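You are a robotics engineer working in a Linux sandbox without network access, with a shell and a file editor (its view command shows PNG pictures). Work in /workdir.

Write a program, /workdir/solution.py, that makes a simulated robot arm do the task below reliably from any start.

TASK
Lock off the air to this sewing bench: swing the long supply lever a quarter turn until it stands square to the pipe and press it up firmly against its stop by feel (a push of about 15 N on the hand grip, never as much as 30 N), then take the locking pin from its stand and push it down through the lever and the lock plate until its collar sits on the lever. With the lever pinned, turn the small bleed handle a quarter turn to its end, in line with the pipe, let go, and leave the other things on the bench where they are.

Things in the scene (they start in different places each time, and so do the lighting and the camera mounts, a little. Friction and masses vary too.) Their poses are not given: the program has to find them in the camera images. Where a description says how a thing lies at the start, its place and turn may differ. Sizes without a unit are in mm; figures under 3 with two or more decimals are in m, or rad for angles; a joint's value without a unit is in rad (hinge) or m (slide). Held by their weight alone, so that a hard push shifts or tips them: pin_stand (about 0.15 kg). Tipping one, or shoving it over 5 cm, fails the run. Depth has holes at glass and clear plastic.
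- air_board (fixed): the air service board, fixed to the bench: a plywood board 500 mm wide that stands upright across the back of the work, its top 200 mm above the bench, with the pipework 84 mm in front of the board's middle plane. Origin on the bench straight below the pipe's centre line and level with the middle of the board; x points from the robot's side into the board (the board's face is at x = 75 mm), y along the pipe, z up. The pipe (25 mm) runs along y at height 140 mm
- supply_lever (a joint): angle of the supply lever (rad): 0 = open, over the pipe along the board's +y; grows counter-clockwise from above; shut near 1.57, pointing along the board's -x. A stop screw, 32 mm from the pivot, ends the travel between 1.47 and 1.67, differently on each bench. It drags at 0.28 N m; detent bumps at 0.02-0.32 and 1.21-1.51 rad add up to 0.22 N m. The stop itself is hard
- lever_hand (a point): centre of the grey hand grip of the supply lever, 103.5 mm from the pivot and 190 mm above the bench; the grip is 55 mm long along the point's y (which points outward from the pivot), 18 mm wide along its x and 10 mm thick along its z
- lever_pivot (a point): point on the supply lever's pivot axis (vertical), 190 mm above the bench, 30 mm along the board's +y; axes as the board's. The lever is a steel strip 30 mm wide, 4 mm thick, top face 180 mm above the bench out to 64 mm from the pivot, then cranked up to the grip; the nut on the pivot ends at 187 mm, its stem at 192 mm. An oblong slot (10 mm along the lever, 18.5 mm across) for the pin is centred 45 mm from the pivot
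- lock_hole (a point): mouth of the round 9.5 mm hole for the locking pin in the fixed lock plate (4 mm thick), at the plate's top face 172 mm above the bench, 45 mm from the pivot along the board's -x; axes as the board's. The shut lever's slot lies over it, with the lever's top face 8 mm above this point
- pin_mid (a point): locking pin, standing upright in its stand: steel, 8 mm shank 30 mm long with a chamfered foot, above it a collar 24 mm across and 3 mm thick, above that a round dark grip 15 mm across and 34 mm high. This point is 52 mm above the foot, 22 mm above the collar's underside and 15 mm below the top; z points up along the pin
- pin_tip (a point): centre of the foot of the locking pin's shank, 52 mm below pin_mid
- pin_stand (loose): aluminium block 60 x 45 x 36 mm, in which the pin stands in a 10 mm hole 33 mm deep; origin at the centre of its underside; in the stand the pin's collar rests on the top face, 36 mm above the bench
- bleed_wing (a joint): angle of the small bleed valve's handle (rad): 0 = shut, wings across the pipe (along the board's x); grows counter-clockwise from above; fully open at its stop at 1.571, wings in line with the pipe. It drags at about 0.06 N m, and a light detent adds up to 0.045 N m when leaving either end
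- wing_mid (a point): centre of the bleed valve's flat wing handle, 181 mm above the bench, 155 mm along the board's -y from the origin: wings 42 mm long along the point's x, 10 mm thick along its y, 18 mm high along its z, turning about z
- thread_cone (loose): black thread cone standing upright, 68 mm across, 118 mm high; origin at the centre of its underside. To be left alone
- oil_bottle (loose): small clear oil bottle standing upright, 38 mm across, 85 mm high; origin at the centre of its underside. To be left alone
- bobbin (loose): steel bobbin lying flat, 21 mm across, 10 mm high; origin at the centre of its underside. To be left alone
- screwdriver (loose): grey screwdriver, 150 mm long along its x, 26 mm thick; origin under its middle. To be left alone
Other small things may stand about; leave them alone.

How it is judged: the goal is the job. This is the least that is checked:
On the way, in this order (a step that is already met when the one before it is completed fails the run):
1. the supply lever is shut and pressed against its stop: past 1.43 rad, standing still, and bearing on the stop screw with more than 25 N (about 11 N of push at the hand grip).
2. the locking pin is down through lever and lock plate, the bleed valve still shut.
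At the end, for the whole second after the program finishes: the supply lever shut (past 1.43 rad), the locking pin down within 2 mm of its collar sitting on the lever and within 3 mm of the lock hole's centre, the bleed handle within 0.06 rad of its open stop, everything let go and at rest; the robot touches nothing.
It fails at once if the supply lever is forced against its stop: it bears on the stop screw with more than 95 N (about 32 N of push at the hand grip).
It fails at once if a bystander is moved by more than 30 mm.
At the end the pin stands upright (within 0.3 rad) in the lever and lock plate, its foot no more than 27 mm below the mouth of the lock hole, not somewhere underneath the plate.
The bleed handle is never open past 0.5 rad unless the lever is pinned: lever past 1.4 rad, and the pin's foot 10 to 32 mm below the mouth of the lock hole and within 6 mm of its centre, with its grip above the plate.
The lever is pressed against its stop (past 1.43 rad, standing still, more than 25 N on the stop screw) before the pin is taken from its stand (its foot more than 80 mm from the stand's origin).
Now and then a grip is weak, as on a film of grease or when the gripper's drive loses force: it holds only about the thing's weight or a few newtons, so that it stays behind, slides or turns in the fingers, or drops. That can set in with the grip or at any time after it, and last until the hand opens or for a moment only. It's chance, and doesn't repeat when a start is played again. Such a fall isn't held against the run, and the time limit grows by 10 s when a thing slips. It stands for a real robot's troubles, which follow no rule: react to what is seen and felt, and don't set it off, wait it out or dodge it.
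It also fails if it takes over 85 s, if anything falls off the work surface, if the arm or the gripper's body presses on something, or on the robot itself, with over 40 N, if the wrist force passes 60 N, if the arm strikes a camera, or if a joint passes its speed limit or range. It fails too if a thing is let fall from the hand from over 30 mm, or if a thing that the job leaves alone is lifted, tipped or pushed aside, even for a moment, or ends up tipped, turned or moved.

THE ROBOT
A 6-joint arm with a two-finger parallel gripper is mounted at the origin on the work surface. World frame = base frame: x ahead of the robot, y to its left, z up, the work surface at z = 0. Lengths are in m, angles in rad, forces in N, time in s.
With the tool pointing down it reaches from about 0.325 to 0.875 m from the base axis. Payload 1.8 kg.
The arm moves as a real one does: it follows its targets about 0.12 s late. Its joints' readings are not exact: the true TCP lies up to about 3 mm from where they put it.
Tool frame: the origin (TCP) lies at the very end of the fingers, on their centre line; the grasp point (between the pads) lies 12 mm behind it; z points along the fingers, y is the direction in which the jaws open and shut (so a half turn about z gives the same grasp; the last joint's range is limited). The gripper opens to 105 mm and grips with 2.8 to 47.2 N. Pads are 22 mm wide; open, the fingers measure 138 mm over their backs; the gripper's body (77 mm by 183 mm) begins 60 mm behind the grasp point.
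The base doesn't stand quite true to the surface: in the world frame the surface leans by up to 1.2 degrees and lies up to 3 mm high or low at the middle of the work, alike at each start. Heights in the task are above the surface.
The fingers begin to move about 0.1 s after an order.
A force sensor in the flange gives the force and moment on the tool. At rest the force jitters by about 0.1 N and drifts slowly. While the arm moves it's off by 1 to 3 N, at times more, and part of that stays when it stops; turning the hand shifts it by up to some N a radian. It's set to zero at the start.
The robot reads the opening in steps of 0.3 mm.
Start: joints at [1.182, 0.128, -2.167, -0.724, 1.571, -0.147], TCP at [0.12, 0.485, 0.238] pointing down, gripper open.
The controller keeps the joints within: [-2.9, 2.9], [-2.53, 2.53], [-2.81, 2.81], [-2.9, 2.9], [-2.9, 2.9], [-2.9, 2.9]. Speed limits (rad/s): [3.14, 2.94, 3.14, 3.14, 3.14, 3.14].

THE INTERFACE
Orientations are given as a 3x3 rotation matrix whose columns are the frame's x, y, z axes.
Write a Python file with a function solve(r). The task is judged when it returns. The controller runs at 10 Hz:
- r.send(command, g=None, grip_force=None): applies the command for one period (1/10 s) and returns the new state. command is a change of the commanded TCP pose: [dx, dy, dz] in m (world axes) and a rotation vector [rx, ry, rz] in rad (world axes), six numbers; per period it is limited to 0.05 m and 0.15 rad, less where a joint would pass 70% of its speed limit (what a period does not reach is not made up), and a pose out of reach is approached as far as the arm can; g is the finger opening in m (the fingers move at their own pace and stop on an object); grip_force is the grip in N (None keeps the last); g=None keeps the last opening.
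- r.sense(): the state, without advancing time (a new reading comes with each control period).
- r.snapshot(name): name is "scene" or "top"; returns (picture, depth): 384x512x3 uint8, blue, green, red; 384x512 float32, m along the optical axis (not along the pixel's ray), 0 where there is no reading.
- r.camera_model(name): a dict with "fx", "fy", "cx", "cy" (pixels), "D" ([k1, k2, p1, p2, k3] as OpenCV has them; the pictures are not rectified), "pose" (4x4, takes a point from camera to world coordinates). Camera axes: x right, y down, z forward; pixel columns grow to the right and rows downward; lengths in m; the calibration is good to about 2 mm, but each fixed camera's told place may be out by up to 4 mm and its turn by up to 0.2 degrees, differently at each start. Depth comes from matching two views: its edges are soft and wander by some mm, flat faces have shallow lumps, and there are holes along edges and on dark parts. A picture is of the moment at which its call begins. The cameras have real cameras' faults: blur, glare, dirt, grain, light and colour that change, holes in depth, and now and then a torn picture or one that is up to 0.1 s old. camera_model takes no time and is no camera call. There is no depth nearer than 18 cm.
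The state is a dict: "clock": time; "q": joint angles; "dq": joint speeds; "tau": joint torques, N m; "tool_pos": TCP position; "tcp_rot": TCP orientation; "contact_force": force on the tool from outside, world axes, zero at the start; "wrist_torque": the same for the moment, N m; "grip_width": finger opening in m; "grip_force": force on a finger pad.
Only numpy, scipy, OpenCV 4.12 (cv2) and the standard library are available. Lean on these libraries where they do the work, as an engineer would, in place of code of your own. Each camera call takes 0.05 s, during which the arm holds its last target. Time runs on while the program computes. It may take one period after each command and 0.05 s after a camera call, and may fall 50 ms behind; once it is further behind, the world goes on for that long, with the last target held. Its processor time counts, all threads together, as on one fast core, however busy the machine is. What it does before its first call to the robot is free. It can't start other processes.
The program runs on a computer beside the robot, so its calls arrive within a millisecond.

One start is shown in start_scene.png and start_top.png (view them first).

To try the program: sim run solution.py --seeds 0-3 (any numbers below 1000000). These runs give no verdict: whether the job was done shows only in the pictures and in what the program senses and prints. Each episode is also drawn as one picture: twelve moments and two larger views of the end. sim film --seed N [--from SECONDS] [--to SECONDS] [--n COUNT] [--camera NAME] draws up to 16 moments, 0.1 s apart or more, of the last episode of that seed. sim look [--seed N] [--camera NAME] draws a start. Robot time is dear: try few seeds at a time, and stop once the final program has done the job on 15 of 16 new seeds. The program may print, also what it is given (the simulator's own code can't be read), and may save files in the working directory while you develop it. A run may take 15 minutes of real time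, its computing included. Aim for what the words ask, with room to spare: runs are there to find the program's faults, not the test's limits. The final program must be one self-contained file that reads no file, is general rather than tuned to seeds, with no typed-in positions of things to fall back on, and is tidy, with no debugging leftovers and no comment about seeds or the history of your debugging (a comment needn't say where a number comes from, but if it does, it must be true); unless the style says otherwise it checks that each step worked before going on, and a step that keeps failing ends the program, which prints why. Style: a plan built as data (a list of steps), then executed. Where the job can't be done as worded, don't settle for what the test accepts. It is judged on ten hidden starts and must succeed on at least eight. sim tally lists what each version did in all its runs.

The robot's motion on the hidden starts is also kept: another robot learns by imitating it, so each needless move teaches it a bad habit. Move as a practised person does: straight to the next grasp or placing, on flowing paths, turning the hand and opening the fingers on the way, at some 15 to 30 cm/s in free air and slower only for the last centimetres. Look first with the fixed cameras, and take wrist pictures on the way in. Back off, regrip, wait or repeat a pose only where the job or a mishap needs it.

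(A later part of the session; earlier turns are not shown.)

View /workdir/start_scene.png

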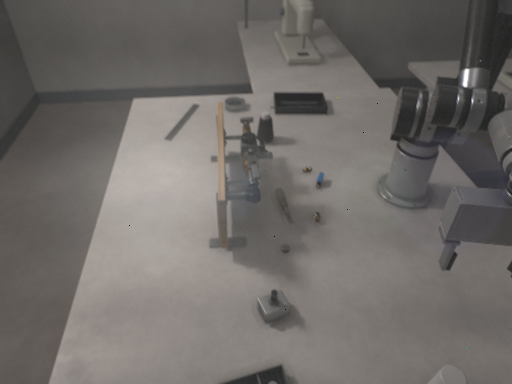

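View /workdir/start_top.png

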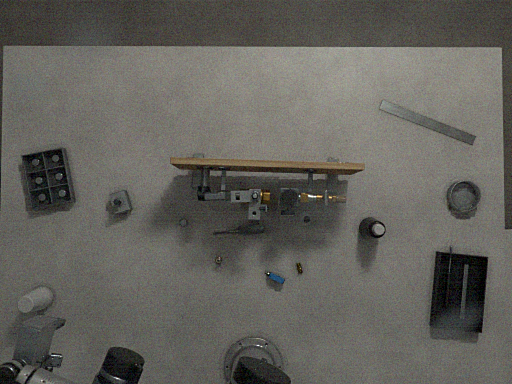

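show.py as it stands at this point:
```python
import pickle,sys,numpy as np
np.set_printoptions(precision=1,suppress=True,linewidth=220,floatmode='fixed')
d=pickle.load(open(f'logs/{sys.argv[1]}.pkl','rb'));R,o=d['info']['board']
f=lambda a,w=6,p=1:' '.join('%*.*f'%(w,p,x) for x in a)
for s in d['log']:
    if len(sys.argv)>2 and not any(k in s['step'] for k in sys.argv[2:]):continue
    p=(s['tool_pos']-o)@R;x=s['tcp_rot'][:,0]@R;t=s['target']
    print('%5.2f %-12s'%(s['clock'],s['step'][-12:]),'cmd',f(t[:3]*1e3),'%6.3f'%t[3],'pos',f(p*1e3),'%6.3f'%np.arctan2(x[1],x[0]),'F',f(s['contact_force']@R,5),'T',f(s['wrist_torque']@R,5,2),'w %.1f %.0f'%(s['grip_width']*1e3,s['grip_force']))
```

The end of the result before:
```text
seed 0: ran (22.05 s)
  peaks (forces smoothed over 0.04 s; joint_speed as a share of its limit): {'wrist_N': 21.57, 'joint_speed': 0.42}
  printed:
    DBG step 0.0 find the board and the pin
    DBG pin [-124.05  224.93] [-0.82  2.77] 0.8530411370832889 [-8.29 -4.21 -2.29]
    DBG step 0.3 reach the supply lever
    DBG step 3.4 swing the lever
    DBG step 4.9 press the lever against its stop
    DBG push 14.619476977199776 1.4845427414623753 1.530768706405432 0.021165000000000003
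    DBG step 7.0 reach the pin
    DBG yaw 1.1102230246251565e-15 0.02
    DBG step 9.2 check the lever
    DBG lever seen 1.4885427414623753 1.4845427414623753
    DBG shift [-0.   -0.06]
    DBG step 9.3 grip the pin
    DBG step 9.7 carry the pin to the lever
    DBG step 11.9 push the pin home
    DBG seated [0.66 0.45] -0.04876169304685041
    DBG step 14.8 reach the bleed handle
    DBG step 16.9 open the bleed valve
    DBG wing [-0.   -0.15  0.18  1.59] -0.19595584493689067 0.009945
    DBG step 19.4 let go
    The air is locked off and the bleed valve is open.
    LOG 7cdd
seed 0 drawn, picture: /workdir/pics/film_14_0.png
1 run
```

```bash
cd /workdir; python3 show.py 7cdd
```

View /workdir/pics/film_14_0.png

```text
 0.40 reach_lever  cmd -530.9  305.2  248.1  1.512 pos -534.4  306.4  248.1  1.525 F  -0.6   0.0   0.5 T -0.00  0.05  0.01 w 105.3 0
 0.50 reach_lever  cmd -520.7  301.9  248.0  1.462 pos -531.8  306.0  248.3  1.511 F  -1.0  -0.1  -0.7 T -0.01  0.07  0.01 w 93.6 0
 0.60 reach_lever  cmd -504.0  296.5  247.9  1.366 pos -523.6  305.5  250.8  1.466 F  -1.1   0.2   0.1 T  0.04  0.05  0.01 w 75.2 0
 0.70 reach_lever  cmd -481.2  289.0  247.8  1.233 pos -508.1  301.1  251.5  1.378 F  -1.0  -0.0  -0.4 T  0.01  0.03  0.00 w 56.4 0
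 0.80 reach_lever  cmd -457.0  281.2  247.6  1.094 pos -486.7  294.5  251.8  1.257 F   0.7   0.3  -0.8 T  0.00 -0.04 -0.01 w 49.0 0
 0.90 reach_lever  cmd -432.9  273.3  247.5  0.954 pos -462.7  286.9  251.9  1.122 F   2.3  -1.0  -0.6 T -0.01 -0.09 -0.02 w 48.2 0
 1.00 reach_lever  cmd -408.8  265.4  247.4  0.815 pos -438.3  279.2  251.9  0.983 F   3.7  -0.6  -1.2 T -0.04 -0.11 -0.01 w 47.9 0
 1.10 reach_lever  cmd -384.6  257.5  247.2  0.675 pos -413.9  271.4  251.8  0.843 F   4.9  -1.5  -0.7 T -0.06 -0.16 -0.03 w 47.9 0
 1.20 reach_lever  cmd -360.5  249.7  247.1  0.535 pos -389.8  263.2  251.6  0.703 F   6.8  -0.8  -0.9 T -0.08 -0.20 -0.05 w 47.9 0
 1.30 reach_lever  cmd -336.3  241.8  246.9  0.396 pos -366.3  253.9  251.1  0.564 F   4.9  -3.6  -0.4 T -0.11 -0.21 -0.05 w 47.9 0
 1.40 reach_lever  cmd -312.2  233.9  246.8  0.256 pos -343.3  244.3  251.0  0.424 F   6.4  -2.4  -1.0 T -0.15 -0.21 -0.06 w 47.9 0
 1.50 reach_lever  cmd -288.1  226.0  246.7  0.117 pos -319.0  236.8  251.8  0.284 F   7.4  -3.7  -0.2 T -0.17 -0.25 -0.07 w 47.9 0
 1.60 reach_lever  cmd -263.9  218.2  246.5 -0.023 pos -294.4  229.4  252.1  0.145 F   7.7  -4.9  -0.3 T -0.22 -0.26 -0.09 w 47.9 0
 1.70 reach_lever  cmd -239.8  210.3  246.4 -0.163 pos -269.7  222.1  252.6  0.005 F   7.6  -7.9  -0.3 T -0.29 -0.24 -0.09 w 47.9 0
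 1.80 reach_lever  cmd -215.6  202.4  246.2 -0.302 pos -245.0  214.7  253.2 -0.135 F   7.2  -8.8  -0.6 T -0.33 -0.26 -0.12 w 47.9 0
 1.90 reach_lever  cmd -191.5  194.5  246.1 -0.442 pos -220.9  206.8  253.0 -0.275 F   8.6 -10.4  -0.2 T -0.38 -0.25 -0.13 w 47.9 0
 2.00 reach_lever  cmd -167.4  186.7  245.9 -0.581 pos -196.6  198.9  252.9 -0.414 F   7.1 -11.3  -0.3 T -0.39 -0.21 -0.13 w 47.9 0
 2.10 reach_lever  cmd -143.2  178.8  245.8 -0.721 pos -172.4  191.0  252.9 -0.554 F   6.4 -12.3   0.5 T -0.44 -0.21 -0.14 w 47.9 0
 2.20 reach_lever  cmd -119.1  170.9  245.7 -0.861 pos -148.1  183.1  252.8 -0.694 F   4.5 -13.5  -0.1 T -0.45 -0.17 -0.14 w 47.9 0
 2.30 reach_lever  cmd  -94.9  163.0  245.5 -1.000 pos -123.9  175.2  252.8 -0.833 F   5.0 -12.6   0.6 T -0.49 -0.15 -0.15 w 47.9 0
 2.40 reach_lever  cmd  -70.8  155.2  245.4 -1.140 pos  -99.7  167.3  252.8 -0.973 F   4.6 -14.7  -1.4 T -0.51 -0.13 -0.16 w 47.9 0
 2.50 reach_lever  cmd  -47.9  147.7  245.3 -1.272 pos  -75.6  159.4  252.7 -1.112 F   3.3 -15.7  -0.9 T -0.55 -0.11 -0.17 w 47.9 0
 2.60 reach_lever  cmd  -30.6  142.0  244.0 -1.373 pos  -52.8  151.9  252.4 -1.240 F   2.8 -17.1  -0.6 T -0.58 -0.10 -0.17 w 47.9 0
 2.70 reach_lever  cmd  -18.4  138.1  239.0 -1.448 pos  -34.4  145.7  250.8 -1.346 F   2.0 -15.8  -1.3 T -0.59 -0.06 -0.17 w 47.9 0
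 2.80 reach_lever  cmd   -9.6  135.2  229.6 -1.508 pos  -21.3  141.1  246.3 -1.427 F   2.7 -16.9  -0.6 T -0.63 -0.08 -0.18 w 47.9 0
 2.90 reach_lever  cmd   -5.0  133.7  215.6 -1.530 pos  -13.4  137.4  236.4 -1.486 F   2.0 -17.1   0.6 T -0.59 -0.04 -0.16 w 47.9 0
 3.00 reach_lever  cmd   -4.1  133.4  202.1 -1.531 pos   -6.6  136.1  224.8 -1.516 F   0.8 -18.4  -0.1 T -0.63 -0.03 -0.17 w 47.9 0
 3.10 reach_lever  cmd   -4.1  133.4  191.4 -1.531 pos   -1.7  136.8  213.9 -1.525 F   1.6 -15.7   0.4 T -0.58 -0.05 -0.16 w 47.9 0
 3.20 reach_lever  cmd   -4.1  133.4  183.7 -1.531 pos   -1.4  136.6  202.2 -1.527 F   0.5 -17.5  -0.1 T -0.61 -0.01 -0.16 w 47.9 0
 3.30 reach_lever  cmd   -4.1  133.4  179.0 -1.531 pos   -2.4  136.1  191.6 -1.528 F   0.5 -16.8  -0.8 T -0.58  0.02 -0.16 w 47.9 0
 3.40 reach_lever  cmd   -4.1  133.4  179.0 -1.531 pos   -3.3  135.1  183.8 -1.529 F  -0.0 -17.0  -0.0 T -0.59  0.02 -0.16 w 47.9 0
 3.50 swing_lever  cmd   -8.1  133.2  179.0 -1.493 pos   -4.1  134.5  180.9 -1.526 F   0.3 -15.9   0.1 T -0.57  0.01 -0.16 w 47.9 0
 3.60 swing_lever  cmd  -17.9  131.9  179.0 -1.397 pos   -7.6  133.0  177.4 -1.488 F   0.9 -16.7  -1.5 T -0.59 -0.06 -0.16 w 46.9 0
 3.70 swing_lever  cmd  -29.8  129.1  179.0 -1.279 pos  -15.5  129.5  173.8 -1.410 F   2.2 -16.6  -0.4 T -0.57 -0.08 -0.15 w 38.8 0
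 3.80 swing_lever  cmd  -41.3  124.9  179.0 -1.160 pos  -24.7  125.7  174.8 -1.305 F   6.3 -13.1  -0.8 T  0.07 -0.59 -0.15 w 26.8 2
 3.90 swing_lever  cmd  -52.3  119.3  179.0 -1.041 pos  -35.7  120.8  175.5 -1.191 F   6.2 -12.1  -3.2 T  0.16 -0.49 -0.16 w 21.7 2
 4.00 swing_lever  cmd  -62.5  112.5  179.0 -0.923 pos  -46.9  115.6  175.6 -1.072 F   6.0 -12.8  -2.9 T -0.27 -0.64 -0.18 w 21.2 2
 4.10 swing_lever  cmd  -71.8  104.5  179.0 -0.804 pos  -57.9  110.6  176.0 -0.951 F   9.8 -16.1  -1.2 T -0.65 -0.90 -0.21 w 21.2 1
 4.20 swing_lever  cmd  -80.1   95.5  179.0 -0.686 pos  -68.7  105.5  176.5 -0.828 F  10.8 -14.5   0.2 T -0.51 -0.92 -0.20 w 20.9 1
 4.30 swing_lever  cmd  -87.2   85.7  179.0 -0.568 pos  -77.8   97.8  176.8 -0.707 F  11.2 -12.9  -1.4 T -0.41 -0.93 -0.20 w 20.9 1
 4.40 swing_lever  cmd  -92.6   76.3  179.0 -0.464 pos  -85.2   88.4  176.8 -0.591 F   9.6 -11.2  -2.0 T -0.30 -0.87 -0.19 w 20.9 1
 4.50 swing_lever  cmd  -96.2   68.1  179.0 -0.377 pos  -91.1   79.1  176.8 -0.487 F  10.7 -10.4  -2.6 T -0.18 -0.80 -0.18 w 20.9 1
 4.60 swing_lever  cmd  -98.6   61.3  179.0 -0.308 pos  -95.2   70.7  176.9 -0.398 F  10.7  -8.6  -2.3 T -0.09 -0.74 -0.17 w 20.9 1
 4.70 swing_lever  cmd -100.1   56.1  179.0 -0.255 pos  -97.9   63.6  176.9 -0.326 F  10.6  -8.8  -1.8 T -0.03 -0.78 -0.17 w 20.9 1
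 4.80 swing_lever  cmd -101.0   52.6  179.0 -0.220 pos  -99.6   58.3  176.9 -0.271 F  10.8  -7.4  -3.4 T  0.07 -0.85 -0.16 w 21.2 2
 4.90 swing_lever  cmd -101.4   50.6  179.0 -0.201 pos -100.6   54.4  176.9 -0.233 F  11.2  -7.2  -2.5 T  0.07 -0.81 -0.16 w 20.9 2
 5.00 press_lever  cmd -101.6   49.5  179.0 -0.190 pos -101.2   52.0  177.0 -0.209 F  10.3  -7.5  -2.2 T  0.00 -0.66 -0.15 w 20.9 1
 5.10 press_lever  cmd -101.9   48.4  179.0 -0.178 pos -101.8   50.5  177.5 -0.193 F   9.5  -6.8  -3.0 T  0.11 -0.62 -0.14 w 20.9 1
 5.20 press_lever  cmd -102.1   47.2  179.0 -0.167 pos -102.2   49.3  178.3 -0.180 F   8.2  -8.0  -2.5 T -0.01 -0.37 -0.13 w 20.9 1
 5.30 press_lever  cmd -102.3   46.0  179.0 -0.155 pos -102.4   48.1  179.0 -0.169 F   9.1  -6.0  -3.6 T  0.17 -0.38 -0.13 w 20.9 1
 5.40 press_lever  cmd -102.4   44.9  179.0 -0.144 pos -102.4   46.9  179.4 -0.157 F   7.5  -6.4  -2.7 T  0.04 -0.23 -0.11 w 20.9 1
 5.50 press_lever  cmd -102.6   43.7  179.0 -0.133 pos -102.6   45.7  179.6 -0.145 F   7.4  -7.2  -2.4 T  0.01 -0.20 -0.11 w 20.9 1
 5.60 press_lever  cmd -102.7   42.5  179.0 -0.121 pos -102.6   44.5  179.8 -0.134 F   7.2  -6.8  -1.9 T  0.05 -0.15 -0.11 w 20.9 1
 5.70 press_lever  cmd -102.9   41.3  179.0 -0.109 pos -102.7   43.3  179.9 -0.122 F   8.2  -6.4  -2.3 T  0.11 -0.29 -0.13 w 20.9 1
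 5.80 press_lever  cmd -103.0   40.1  179.0 -0.098 pos -102.8   42.0  179.9 -0.111 F   7.6  -6.3  -2.0 T  0.04 -0.17 -0.11 w 20.9 1
 5.90 press_lever  cmd -103.1   39.0  179.0 -0.087 pos -102.9   40.9  179.9 -0.100 F   7.9  -6.2  -1.4 T  0.13 -0.19 -0.12 w 20.9 1
 6.00 press_lever  cmd -103.2   37.9  179.0 -0.076 pos -102.9   39.7  179.9 -0.089 F   8.5  -5.6  -1.5 T  0.08 -0.21 -0.12 w 20.9 1
 6.10 press_lever  cmd -103.3   36.8  179.0 -0.065 pos -103.0   38.6  179.9 -0.077 F   7.8  -4.7  -2.2 T  0.15 -0.21 -0.11 w 20.9 1
 6.20 press_lever  cmd -103.3   35.7  179.0 -0.056 pos -103.1   37.6  180.0 -0.067 F   9.8  -3.4  -3.4 T  0.49 -0.53 -0.15 w 21.2 2
 6.30 press_lever  cmd -103.4   34.9  179.0 -0.047 pos -103.2   37.2  180.0 -0.057 F  12.8   0.7  -7.6 T  1.24 -1.16 -0.21 w 21.2 5
 6.40 press_lever  cmd -103.4   34.4  179.0 -0.042 pos -103.1   36.9  180.1 -0.049 F  15.5   4.0  -9.9 T  1.79 -1.62 -0.26 w 21.2 6
 6.50 press_lever  cmd -103.4   34.3  179.0 -0.041 pos -103.1   36.8  180.1 -0.043 F  16.8   6.3 -11.0 T  2.12 -1.90 -0.29 w 21.2 7
 6.60 press_lever  cmd -103.4   34.3  179.0 -0.041 pos -103.1   36.7  180.1 -0.041 F  17.3   6.6 -11.4 T  2.23 -1.99 -0.30 w 21.2 7
 6.70 press_lever  cmd -103.4   34.3  179.0 -0.041 pos -103.1   36.7  180.1 -0.040 F  17.4   6.9 -11.6 T  2.24 -2.01 -0.30 w 21.2 7
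 6.80 press_lever  cmd -103.4   34.3  179.0 -0.041 pos -103.1   36.7  180.1 -0.040 F  17.4   7.0 -11.4 T  2.24 -2.02 -0.30 w 21.2 7
 6.90 press_lever  cmd -103.4   34.3  179.0 -0.041 pos -103.1   36.7  180.1 -0.040 F  17.2   6.6 -11.4 T  2.24 -2.02 -0.31 w 21.2 7
 7.00 press_lever  cmd -103.4   34.3  179.0 -0.041 pos -102.7   35.8  180.4 -0.040 F   7.9  -7.3  -0.4 T -0.27 -0.28 -0.10 w 32.9 0
 7.10 reach_pin    cmd -103.4   34.3  182.8 -0.041 pos -102.6   35.1  181.0 -0.041 F   7.7  -7.4  -0.7 T -0.28 -0.24 -0.09 w 42.6 0
 7.20 reach_pin    cmd -103.4   34.3  192.6 -0.041 pos -103.7   34.5  183.2 -0.041 F   8.4  -7.1  -0.8 T -0.25 -0.31 -0.10 w 40.3 0
 7.30 reach_pin    cmd -103.5   35.3  208.5 -0.041 pos -107.2   33.3  188.3 -0.041 F   8.3  -8.9  -2.2 T -0.33 -0.27 -0.10 w 40.0 0
 7.40 reach_pin    cmd -104.0   39.6  222.2 -0.039 pos -106.2   33.5  202.7 -0.041 F   8.1  -8.1   0.3 T -0.30 -0.29 -0.10 w 40.0 0
 7.50 reach_pin    cmd -104.9   47.8  231.2 -0.037 pos -104.3   35.0  218.4 -0.046 F   8.5  -8.1   0.6 T -0.31 -0.31 -0.10 w 40.0 0
 7.60 reach_pin    cmd -106.2   60.1  234.9 -0.035 pos -104.2   41.7  229.4 -0.047 F   8.7  -8.4  -0.5 T -0.32 -0.30 -0.10 w 40.0 0
 7.70 reach_pin    cmd -108.1   77.1  233.4 -0.033 pos -105.0   54.0  235.6 -0.045 F   8.1  -8.4  -0.8 T -0.34 -0.28 -0.10 w 40.0 0
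 7.80 reach_pin    cmd -110.1   95.3  226.9 -0.030 pos -106.2   72.1  238.4 -0.039 F   8.6  -7.8   1.3 T -0.31 -0.30 -0.11 w 40.0 0
 7.90 reach_pin    cmd -112.1  113.9  215.3 -0.026 pos -110.4   90.1  230.7 -0.033 F   8.0  -7.2   0.6 T -0.29 -0.27 -0.10 w 40.0 0
 8.00 reach_pin    cmd -114.4  134.2  198.2 -0.022 pos -112.5  108.8  219.6 -0.030 F   7.3  -8.7   0.7 T -0.29 -0.27 -0.10 w 40.0 0
 8.10 reach_pin    cmd -116.6  154.5  180.7 -0.018 pos -114.4  128.7  204.2 -0.026 F   8.5  -7.8   0.7 T -0.29 -0.28 -0.10 w 40.0 0
 8.20 reach_pin    cmd -118.8  174.8  163.2 -0.014 pos -116.8  148.8  186.2 -0.021 F   7.1  -7.9   0.6 T -0.29 -0.28 -0.10 w 40.0 0
 8.30 reach_pin    cmd -121.0  194.5  146.2 -0.011 pos -119.0  168.9  168.2 -0.017 F   9.0  -8.4  -0.1 T -0.27 -0.28 -0.09 w 40.0 0
 8.40 reach_pin    cmd -122.7  210.0  129.3 -0.007 pos -121.1  188.3  150.9 -0.013 F   7.9  -8.0   0.9 T -0.24 -0.26 -0.09 w 40.0 0
 8.50 reach_pin    cmd -123.6  218.7  113.3 -0.004 pos -123.0  204.3  133.8 -0.008 F   8.3  -6.8  -0.1 T -0.22 -0.28 -0.10 w 40.0 0
 8.60 reach_pin    cmd -124.1  223.6   96.2 -0.002 pos -124.3  214.7  117.2 -0.005 F   8.9  -8.6  -0.8 T -0.28 -0.29 -0.10 w 40.0 0
 8.70 reach_pin    cmd -124.3  224.9   80.9 -0.000 pos -124.8  220.5  101.0 -0.002 F   8.2  -8.2   0.6 T -0.24 -0.27 -0.09 w 40.0 0
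 8.80 reach_pin    cmd -124.3  224.9   68.2 -0.000 pos -125.2  222.6   85.1 -0.001 F   8.7  -7.2  -0.6 T -0.25 -0.28 -0.09 w 40.0 0
 8.90 reach_pin    cmd -124.3  224.9   58.4 -0.000 pos -125.3  223.0   71.7 -0.001 F   8.2  -8.6  -0.8 T -0.29 -0.28 -0.09 w 40.0 0
 9.00 reach_pin    cmd -124.3  224.9   51.2 -0.000 pos -125.0  223.3   61.4 -0.001 F   7.9  -8.7   0.4 T -0.28 -0.26 -0.10 w 40.0 0
 9.10 reach_pin    cmd -124.3  224.9   46.9  0.000 pos -124.2  224.1   53.9 -0.001 F   7.7  -8.0  -0.4 T -0.28 -0.28 -0.10 w 40.0 0
 9.20 reach_pin    cmd -124.3  224.9   45.0  0.000 pos -124.0  224.3   48.7 -0.001 F   8.5  -8.3  -0.0 T -0.27 -0.29 -0.10 w 40.0 0
 9.45 grip_pin     cmd -124.3  224.9   45.0  0.000 pos -124.3  225.7   46.4  0.001 F   8.2  -7.8   0.1 T -0.28 -0.28 -0.10 w 40.0 0
 9.55 grip_pin     cmd -124.3  224.9   45.0  0.000 pos -124.2  225.8   46.5  0.001 F   8.4  -7.9  -0.0 T -0.28 -0.28 -0.10 w 28.3 0
 9.65 grip_pin     cmd -124.3  224.9   45.0  0.000 pos -124.2  225.8   46.5  0.000 F   8.3  -8.5   0.4 T -0.33 -0.27 -0.10 w 14.3 30
 9.75 carry_pin    cmd -124.3  224.9   48.8  0.000 pos -124.2  225.8   46.5  0.000 F   8.2  -8.4  -0.0 T -0.30 -0.29 -0.10 w 14.3 30
 9.85 carry_pin    cmd -124.3  224.9   58.8  0.000 pos -124.3  225.7   47.0  0.000 F   8.9  -7.2  -0.6 T -0.17 -0.33 -0.10 w 14.3 30
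 9.95 carry_pin    cmd -124.3  224.9   75.3  0.000 pos -125.1  225.0   53.4  0.000 F   7.9  -7.8  -2.8 T -0.27 -0.30 -0.10 w 14.3 30
10.05 carry_pin    cmd -124.1  224.5   96.9  0.000 pos -124.2  225.3   70.2  0.000 F   7.8  -6.2  -1.8 T -0.24 -0.29 -0.10 w 14.3 30
10.15 carry_pin    cmd -122.6  220.8  119.4  0.000 pos -124.3  224.9   91.1  0.000 F   8.5  -6.5  -1.9 T -0.26 -0.31 -0.10 w 14.3 30
10.25 carry_pin    cmd -119.6  213.3  141.5  0.000 pos -125.2  223.8  113.7  0.002 F   6.5  -7.2  -1.0 T -0.24 -0.26 -0.10 w 14.3 30
10.35 carry_pin    cmd -114.5  200.9  164.3  0.000 pos -123.9  219.2  136.7  0.008 F   7.9  -8.4  -1.8 T -0.23 -0.24 -0.10 w 14.3 30
10.45 carry_pin    cmd -108.9  187.1  186.9  0.000 pos -119.6  208.6  159.2  0.009 F   7.4  -6.1  -2.0 T -0.23 -0.26 -0.10 w 14.3 30
10.55 carry_pin    cmd -103.2  173.3  209.5  0.000 pos -113.9  195.4  182.1  0.009 F   8.7  -7.5  -0.3 T -0.26 -0.27 -0.08 w 14.3 30
10.65 carry_pin    cmd  -97.9  160.2  230.9  0.000 pos -107.9  181.7  204.8  0.008 F   9.1  -8.3  -0.2 T -0.28 -0.28 -0.09 w 14.3 30
10.75 carry_pin    cmd  -93.2  148.6  247.3  0.000 pos -102.0  168.6  226.7  0.008 F   7.9  -9.0   0.1 T -0.29 -0.26 -0.09 w 14.3 30
10.85 carry_pin    cmd  -88.3  136.5  257.9  0.000 pos  -96.7  156.6  244.6  0.008 F   7.6  -8.1  -1.1 T -0.26 -0.26 -0.09 w 14.3 30
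10.95 carry_pin    cmd  -82.2  121.5  265.3  0.000 pos  -91.6  144.3  256.7  0.008 F   9.3  -7.5  -1.1 T -0.23 -0.28 -0.10 w 14.3 30
11.05 carry_pin    cmd  -75.6  105.4  268.3  0.000 pos  -85.4  128.8  263.9  0.008 F   9.2  -6.8  -0.7 T -0.25 -0.25 -0.10 w 14.3 30
11.15 carry_pin    cmd  -67.7   85.9  268.5  0.000 pos  -76.5  111.4  269.2  0.006 F   7.1  -7.4  -1.8 T -0.26 -0.25 -0.09 w 14.3 30
11.25 carry_pin    cmd  -59.9   67.0  268.5  0.000 pos  -65.9   93.5  273.6  0.004 F   8.2  -6.9   0.5 T -0.24 -0.29 -0.09 w 14.3 30
11.35 carry_pin    cmd  -53.8   51.9  266.3  0.000 pos  -58.1   74.6  273.6  0.003 F   7.3  -7.6  -0.3 T -0.27 -0.26 -0.09 w 14.3 30
11.45 carry_pin    cmd  -49.5   41.3  260.5  0.000 pos  -53.2   58.1  270.1  0.002 F   8.3  -8.4  -2.6 T -0.30 -0.28 -0.10 w 14.3 30
11.55 carry_pin    cmd  -46.6   34.3  251.3  0.000 pos  -49.1   45.7  266.9  0.001 F   8.1  -7.6  -0.4 T -0.30 -0.27 -0.10 w 14.3 30
11.65 carry_pin    cmd  -45.4   31.2  241.9  0.000 pos  -46.0   37.5  259.6 -0.000 F   8.8  -8.1   1.0 T -0.31 -0.29 -0.11 w 14.3 30
11.75 carry_pin    cmd  -45.0   30.2  234.8  0.000 pos  -45.1   32.9  247.4 -0.000 F   8.7  -9.2  -0.6 T -0.30 -0.27 -0.09 w 14.3 30
11.85 carry_pin    cmd  -44.9   30.0  230.4  0.000 pos  -45.1   31.1  237.1 -0.000 F   8.2  -8.7  -0.9 T -0.29 -0.29 -0.10 w 14.3 30
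11.95 carry_pin    cmd  -44.9   29.9  228.5  0.000 pos  -45.1   30.7  231.4  0.000 F   9.6  -7.7  -1.5 T -0.26 -0.31 -0.10 w 14.3 30
12.05 insert_pin   cmd  -44.8   29.7  227.1  0.000 pos  -44.9   30.7  229.4  0.000 F   8.1  -7.9  -1.4 T -0.29 -0.28 -0.10 w 14.3 30
12.15 insert_pin   cmd  -44.8   29.4  225.8  0.000 pos  -44.6   30.5  228.7  0.000 F   8.8  -7.8  -0.8 T -0.27 -0.29 -0.11 w 14.3 30
12.25 insert_pin   cmd  -44.9   29.2  224.6  0.000 pos  -44.5   30.2  227.6  0.000 F   8.1  -7.2  -0.6 T -0.27 -0.27 -0.09 w 14.3 30
12.35 insert_pin   cmd  -45.0   29.1  223.3  0.000 pos  -44.7   29.9  226.1  0.000 F   8.0  -7.1  -0.5 T -0.25 -0.26 -0.09 w 14.3 30
12.45 insert_pin   cmd  -45.0   29.1  222.0  0.000 pos  -44.8   29.7  224.6  0.000 F   7.6  -7.6  -0.4 T -0.26 -0.27 -0.10 w 14.3 30
12.55 insert_pin   cmd  -45.1   29.2  220.7  0.000 pos  -44.9   29.7  223.2 -0.000 F   8.4  -7.3  -0.2 T -0.26 -0.30 -0.10 w 14.3 30
12.65 insert_pin   cmd  -45.1   29.3  219.5  0.000 pos  -44.9   29.7  221.9  0.000 F   8.5  -7.3  -0.4 T -0.26 -0.29 -0.09 w 14.3 30
12.75 insert_pin   cmd  -45.1   29.4  218.2  0.000 pos  -44.9   29.7  220.6  0.000 F   8.0  -7.5  -0.1 T -0.25 -0.28 -0.10 w 14.3 30
12.85 insert_pin   cmd  -45.0   29.4  216.9  0.000 pos  -44.9   29.8  219.2  0.000 F   8.4  -7.4  -0.4 T -0.26 -0.29 -0.10 w 14.3 30
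12.95 insert_pin   cmd  -45.0   29.5  215.6  0.000 pos  -44.8   29.8  217.9  0.000 F   8.5  -8.2  -0.4 T -0.28 -0.30 -0.10 w 14.3 30
13.05 insert_pin   cmd  -45.1   29.6  214.3  0.000 pos  -44.8   29.8  216.7  0.000 F   8.9  -8.0  -0.4 T -0.28 -0.30 -0.10 w 14.3 30
13.15 insert_pin   cmd  -45.1   29.6  213.0  0.000 pos  -44.8   29.8  215.4  0.000 F   9.0  -7.8  -0.5 T -0.27 -0.30 -0.10 w 14.3 30
13.25 insert_pin   cmd  -45.1   29.6  211.7  0.000 pos  -44.8   29.8  214.1  0.000 F   8.2  -8.0  -0.6 T -0.28 -0.28 -0.10 w 14.3 30
13.35 insert_pin   cmd  -45.1   29.7  210.3  0.000 pos  -44.8   29.8  212.7  0.000 F   8.0  -8.3  -0.2 T -0.28 -0.27 -0.09 w 14.3 30
13.45 insert_pin   cmd  -45.1   29.7  209.1  0.000 pos  -44.8   29.9  211.4  0.000 F   7.1  -7.5  -0.0 T -0.27 -0.25 -0.09 w 14.3 30
13.55 insert_pin   cmd  -45.1   29.8  207.8  0.000 pos  -44.7   29.9  210.3  0.000 F   6.9  -7.7   2.4 T -0.32 -0.12 -0.09 w 14.3 30
13.65 insert_pin   cmd  -45.2   29.8  206.9  0.000 pos  -44.6   30.1  209.2  0.000 F   8.2  -7.2  -0.8 T -0.05 -0.38 -0.10 w 14.3 30
13.75 insert_pin   cmd  -45.3   29.7  205.5  0.000 pos  -44.8   30.1  208.0  0.000 F   9.1  -6.4  -0.3 T  0.05 -0.47 -0.10 w 14.3 30
13.85 insert_pin   cmd  -45.3   29.7  202.9  0.000 pos  -44.8   30.1  206.7  0.000 F   9.0  -6.2   0.2 T  0.09 -0.48 -0.10 w 14.3 30
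13.95 insert_pin   cmd  -45.4   29.6  200.5  0.000 pos  -44.8   30.1  204.6  0.000 F   7.9  -6.0   0.3 T  0.14 -0.50 -0.10 w 14.3 30
14.05 insert_pin   cmd  -45.4   29.6  198.0  0.000 pos  -44.9   30.1  201.9  0.000 F   9.1  -5.0  -0.0 T  0.21 -0.61 -0.10 w 14.3 30
14.15 insert_pin   cmd  -45.4   29.6  195.5  0.000 pos  -45.0   30.1  199.4  0.000 F   9.5  -4.6   0.0 T  0.24 -0.66 -0.10 w 14.3 30
14.25 insert_pin   cmd  -45.4   29.7  193.0  0.000 pos  -45.0   30.1  196.9  0.000 F  10.0  -5.3   0.4 T  0.25 -0.70 -0.10 w 14.3 30
14.35 insert_pin   cmd  -45.4   29.7  191.8  0.000 pos  -45.0   30.2  194.5 -0.001 F  10.6  -5.2   0.1 T  0.30 -0.78 -0.10 w 14.3 30
14.45 insert_pin   cmd  -45.3   29.7  190.6  0.000 pos  -45.0   30.2  192.9 -0.001 F  10.6  -5.5   0.2 T  0.30 -0.81 -0.11 w 14.3 30
14.55 insert_pin   cmd  -45.2   29.7  189.3  0.000 pos  -45.0   30.2  191.8 -0.001 F  10.4  -5.6   0.3 T  0.27 -0.78 -0.10 w 14.3 30
14.65 insert_pin   cmd  -45.2   29.7  188.1  0.000 pos  -44.9   30.2  190.6 -0.001 F  10.4  -5.7   1.9 T  0.27 -0.78 -0.10 w 14.3 30
14.75 insert_pin   cmd  -45.2   29.7  187.1  0.000 pos  -44.2   30.4  190.4 -0.001 F   5.7  -8.6  10.3 T -0.38  0.16 -0.10 w 14.3 30
14.85 reach_wing   cmd  -45.2   29.7  187.1  0.000 pos  -43.6   30.5  190.4 -0.001 F   5.6  -8.8  12.7 T -0.44  0.23 -0.10 w 14.3 30
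14.95 reach_wing   cmd  -45.2   29.7  187.1  0.000 pos  -44.9   30.2  188.4 -0.001 F   8.0  -7.8  -1.0 T -0.28 -0.26 -0.10 w 26.0 0
15.05 reach_wing   cmd  -45.2   29.7  191.0  0.000 pos  -45.1   30.1  187.9 -0.001 F   8.3  -7.7   0.3 T -0.27 -0.28 -0.09 w 33.1 0
15.15 reach_wing   cmd  -45.2   29.7  201.0  0.000 pos  -47.2   29.5  186.4 -0.001 F   7.3  -7.7  -0.9 T -0.28 -0.29 -0.09 w 33.9 0
15.25 reach_wing   cmd  -45.2   29.7  217.6  0.000 pos  -50.2   28.6  190.9 -0.000 F   8.3  -7.4  -1.9 T -0.28 -0.28 -0.09 w 33.9 0
15.35 reach_wing   cmd  -44.7   27.9  233.0  0.000 pos  -49.0   28.8  206.8 -0.001 F   8.7  -8.4  -1.9 T -0.29 -0.29 -0.09 w 33.9 0
15.45 reach_wing   cmd  -43.2   21.6  242.6  0.000 pos  -48.2   28.8  223.9 -0.000 F   8.3  -6.0   0.5 T -0.21 -0.26 -0.10 w 33.9 0
15.55 reach_wing   cmd  -40.5   10.6  247.3  0.000 pos  -47.0   24.8  235.8  0.004 F   7.9  -8.2  -0.9 T -0.24 -0.26 -0.10 w 33.9 0
15.65 reach_wing   cmd  -36.5   -5.9  247.1  0.000 pos  -43.6   14.3  242.8  0.005 F   9.3  -7.7  -0.7 T -0.22 -0.27 -0.10 w 33.9 0
15.75 reach_wing   cmd  -30.9  -28.7  245.3  0.000 pos  -37.6   -2.2  246.0  0.004 F   9.1  -7.2  -0.2 T -0.23 -0.27 -0.09 w 33.9 0
15.85 reach_wing   cmd  -24.5  -55.0  243.1  0.000 pos  -30.1  -23.7  246.8  0.003 F   8.1  -6.8   0.0 T -0.23 -0.26 -0.09 w 33.9 0
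15.95 reach_wing   cmd  -18.1  -81.2  241.0  0.000 pos  -24.3  -49.3  244.7  0.002 F   8.0  -7.0  -0.7 T -0.27 -0.26 -0.10 w 33.9 0
16.05 reach_wing   cmd  -12.1 -105.4  239.0  0.000 pos  -17.8  -75.6  244.5  0.001 F   8.1  -8.4  -0.2 T -0.27 -0.26 -0.09 w 33.9 0
16.15 reach_wing   cmd   -7.3 -125.1  237.4  0.000 pos  -11.9 -100.3  244.9 -0.000 F   9.1  -7.7  -1.1 T -0.30 -0.28 -0.10 w 33.9 0
16.25 reach_wing   cmd   -3.8 -139.6  234.0  0.000 pos   -8.0 -121.0  242.5 -0.001 F   8.7  -8.9   0.3 T -0.31 -0.28 -0.10 w 33.9 0
16.35 reach_wing   cmd   -1.4 -149.3  226.2  0.000 pos   -4.1 -136.4  239.0 -0.002 F   7.6  -8.9   0.3 T -0.32 -0.24 -0.09 w 33.9 0
16.45 reach_wing   cmd   -0.2 -154.4  213.5  0.000 pos    0.4 -147.0  232.8 -0.002 F   8.4  -8.6   0.8 T -0.29 -0.32 -0.10 w 33.9 0
16.55 reach_wing   cmd   -0.0 -155.1  200.7  0.000 pos    1.3 -153.0  219.7 -0.002 F   7.8  -7.4   0.1 T -0.28 -0.28 -0.10 w 33.9 0
16.65 reach_wing   cmd   -0.0 -155.1  190.6  0.000 pos    1.3 -154.9  206.1 -0.002 F   8.2  -7.7  -0.1 T -0.27 -0.28 -0.09 w 33.9 0
16.75 reach_wing   cmd   -0.0 -155.1  183.4  0.000 pos    1.1 -155.2  194.8 -0.001 F   7.7  -7.5  -0.2 T -0.27 -0.27 -0.09 w 33.9 0
16.85 reach_wing   cmd   -0.0 -155.1  178.9  0.000 pos    1.0 -155.0  186.7 -0.001 F   8.4  -7.7   0.6 T -0.27 -0.28 -0.09 w 33.9 0
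16.95 reach_wing   cmd   -0.0 -155.1  177.0  0.000 pos    0.5 -154.8  181.2 -0.000 F   8.5  -8.8  -0.7 T -0.31 -0.28 -0.10 w 33.9 0
17.05 turn_wing    cmd   -0.0 -155.1  177.0  0.000 pos    0.3 -154.7  178.7 -0.000 F   8.6  -8.1   0.5 T -0.27 -0.29 -0.09 w 33.9 0
17.15 turn_wing    cmd   -0.0 -155.1  177.0  0.000 pos    0.4 -154.7  178.4 -0.000 F   8.0  -8.0   0.7 T -0.26 -0.28 -0.10 w 33.9 0
17.25 turn_wing    cmd   -0.0 -155.1  177.0  0.000 pos    0.4 -154.6  178.4 -0.000 F   7.7  -7.7   0.5 T -0.27 -0.28 -0.09 w 22.2 0
17.35 turn_wing    cmd   -0.0 -155.1  177.0  0.000 pos    0.4 -153.4  178.4  0.001 F  10.3  -1.9  -0.8 T  0.71 -0.65 -0.04 w 9.9 14
17.45 turn_wing    cmd   -0.0 -154.8  177.0  0.014 pos    0.5 -153.4  178.4  0.003 F  10.2  -2.1  -1.6 T  0.89 -0.68 -0.13 w 9.9 14
17.55 turn_wing    cmd   -0.0 -154.6  177.0  0.055 pos    0.5 -153.4  178.4  0.018 F  10.6  -1.3  -2.9 T  0.95 -0.73 -0.17 w 9.9 14
17.65 turn_wing    cmd   -0.0 -154.4  177.0  0.119 pos    0.5 -153.4  178.4  0.054 F  10.4  -0.1  -3.1 T  1.10 -0.73 -0.17 w 9.9 14
17.75 turn_wing    cmd   -0.0 -154.0  176.9  0.202 pos    0.5 -153.3  178.4  0.113 F   8.8   2.2  -0.6 T  1.40 -0.52 -0.17 w 9.9 14
17.85 turn_wing    cmd   -0.0 -153.5  176.9  0.302 pos    0.5 -153.2  178.4  0.192 F   8.5   4.0  -0.4 T  1.52 -0.34 -0.15 w 9.9 14
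17.95 turn_wing    cmd   -0.0 -152.9  176.9  0.415 pos    0.4 -153.1  178.4  0.288 F   7.9   5.3   1.0 T  1.64 -0.30 -0.15 w 9.9 14
18.05 turn_wing    cmd   -0.0 -152.2  176.9  0.538 pos    0.4 -153.0  178.4  0.397 F   6.1   5.9   1.2 T  1.78  0.03 -0.15 w 9.9 14
18.15 turn_wing    cmd   -0.0 -151.4  176.9  0.667 pos    0.4 -152.9  178.4  0.516 F   2.7   7.0   1.6 T  1.91  0.54 -0.14 w 9.9 14
18.25 turn_wing    cmd   -0.2 -150.5  176.9  0.800 pos    0.4 -152.8  178.4  0.642 F  -1.5   7.7   3.6 T  2.06  1.17 -0.12 w 9.9 14
18.35 turn_wing    cmd   -0.7 -149.7  176.9  0.933 pos    0.3 -152.7  178.3  0.772 F  -4.0   9.9   7.6 T  2.21  1.76 -0.11 w 9.9 14
18.45 turn_wing    cmd   -1.4 -148.7  177.2  1.062 pos    0.2 -152.5  178.3  0.903 F  -4.2   4.5  11.8 T  1.03  1.52 -0.10 w 9.9 14
18.55 turn_wing    cmd   -2.0 -148.0  177.8  1.185 pos    0.1 -152.3  178.3  1.031 F  -6.1   1.6  16.1 T  0.33  1.69 -0.09 w 9.9 14
18.65 turn_wing    cmd   -2.9 -147.5  178.7  1.298 pos   -0.1 -152.2  178.2  1.153 F  -7.2   1.3  18.8 T  0.15  1.79 -0.09 w 9.9 14
18.75 turn_wing    cmd   -3.8 -147.1  179.7  1.398 pos   -0.3 -152.1  178.3  1.267 F   3.1  -1.2   8.2 T -0.16 -0.26 -0.08 w 9.9 14
18.85 turn_wing    cmd   -3.9 -146.8  180.0  1.481 pos   -0.7 -152.1  178.5  1.367 F  16.0  -1.0  -6.9 T -0.22 -2.88 -0.08 w 9.9 14
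18.95 turn_wing    cmd   -3.6 -146.5  179.7  1.545 pos   -0.8 -152.1  178.5  1.451 F  15.8  -0.4  -8.2 T -0.14 -2.86 -0.07 w 9.9 14
19.05 turn_wing    cmd   -3.3 -146.2  179.3  1.586 pos   -0.8 -152.1  178.4  1.516 F  13.5  -1.0  -6.7 T -0.12 -2.43 -0.06 w 9.9 14
19.15 turn_wing    cmd   -3.2 -145.9  179.0  1.600 pos   -0.9 -152.0  178.4  1.560 F  12.0  -3.5  -6.6 T -0.64 -2.28 -0.06 w 9.9 14
19.25 turn_wing    cmd   -3.2 -145.8  178.7  1.600 pos   -0.9 -152.0  178.4  1.579 F  11.2  -4.1  -6.5 T -0.87 -2.25 -0.17 w 9.9 14
19.35 turn_wing    cmd   -3.2 -145.7  178.4  1.600 pos   -0.9 -152.0  178.5  1.584 F  10.8  -4.6  -6.7 T -0.90 -2.17 -0.28 w 9.9 14
19.45 turn_wing    cmd   -3.2 -145.7  178.1  1.600 pos   -0.9 -152.0  178.5  1.586 F  10.6  -4.7  -6.4 T -0.93 -2.17 -0.29 w 9.9 14
19.55 withdraw     cmd   -3.2 -145.7  178.1  1.600 pos   -0.9 -152.0  178.4  1.586 F  10.9  -4.8  -6.9 T -0.94 -2.18 -0.30 w 9.9 14
19.65 withdraw     cmd   -3.2 -145.7  178.1  1.600 pos   -1.8 -151.0  177.8  1.589 F  -0.9   0.7   0.3 T  0.02  0.06 -0.01 w 21.9 0
19.75 withdraw     cmd   -3.2 -145.7  181.5  1.600 pos   -2.2 -149.1  177.6  1.592 F  -1.1  -0.1   0.0 T  0.01  0.04  0.00 w 32.4 0
19.85 withdraw     cmd   -3.2 -145.7  190.2  1.600 pos   -4.3 -147.1  178.1  1.596 F  -1.0  -0.5  -1.2 T  0.00  0.02  0.01 w 33.9 0
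19.95 withdraw     cmd   -3.2 -145.7  203.2  1.600 pos   -7.5 -145.6  183.6  1.598 F  -1.6  -0.7  -1.0 T  0.01  0.08  0.00 w 33.9 0
20.05 withdraw     cmd   -3.2 -145.7  214.4  1.600 pos   -6.6 -145.2  197.0  1.599 F  -1.2  -0.2  -1.1 T  0.02  0.04 -0.01 w 33.9 0
20.15 withdraw     cmd   -3.2 -145.7  223.2  1.600 pos   -5.9 -145.1  209.9  1.599 F  -0.3  -0.6   0.3 T  0.01  0.03 -0.00 w 33.9 0
20.25 withdraw     cmd   -3.2 -145.7  229.4  1.600 pos   -5.7 -145.2  219.6  1.599 F  -1.2   0.1  -0.9 T  0.01  0.04  0.00 w 33.9 0
20.35 withdraw     cmd   -3.2 -145.7  233.2  1.600 pos   -4.8 -145.3  227.2  1.600 F  -1.2  -0.4  -0.4 T -0.02  0.04  0.01 w 33.9 0
20.45 withdraw     cmd   -3.2 -145.7  235.0  1.600 pos   -4.0 -145.2  232.2  1.600 F  -0.7   0.3  -0.7 T  0.00  0.02  0.00 w 33.9 0
```

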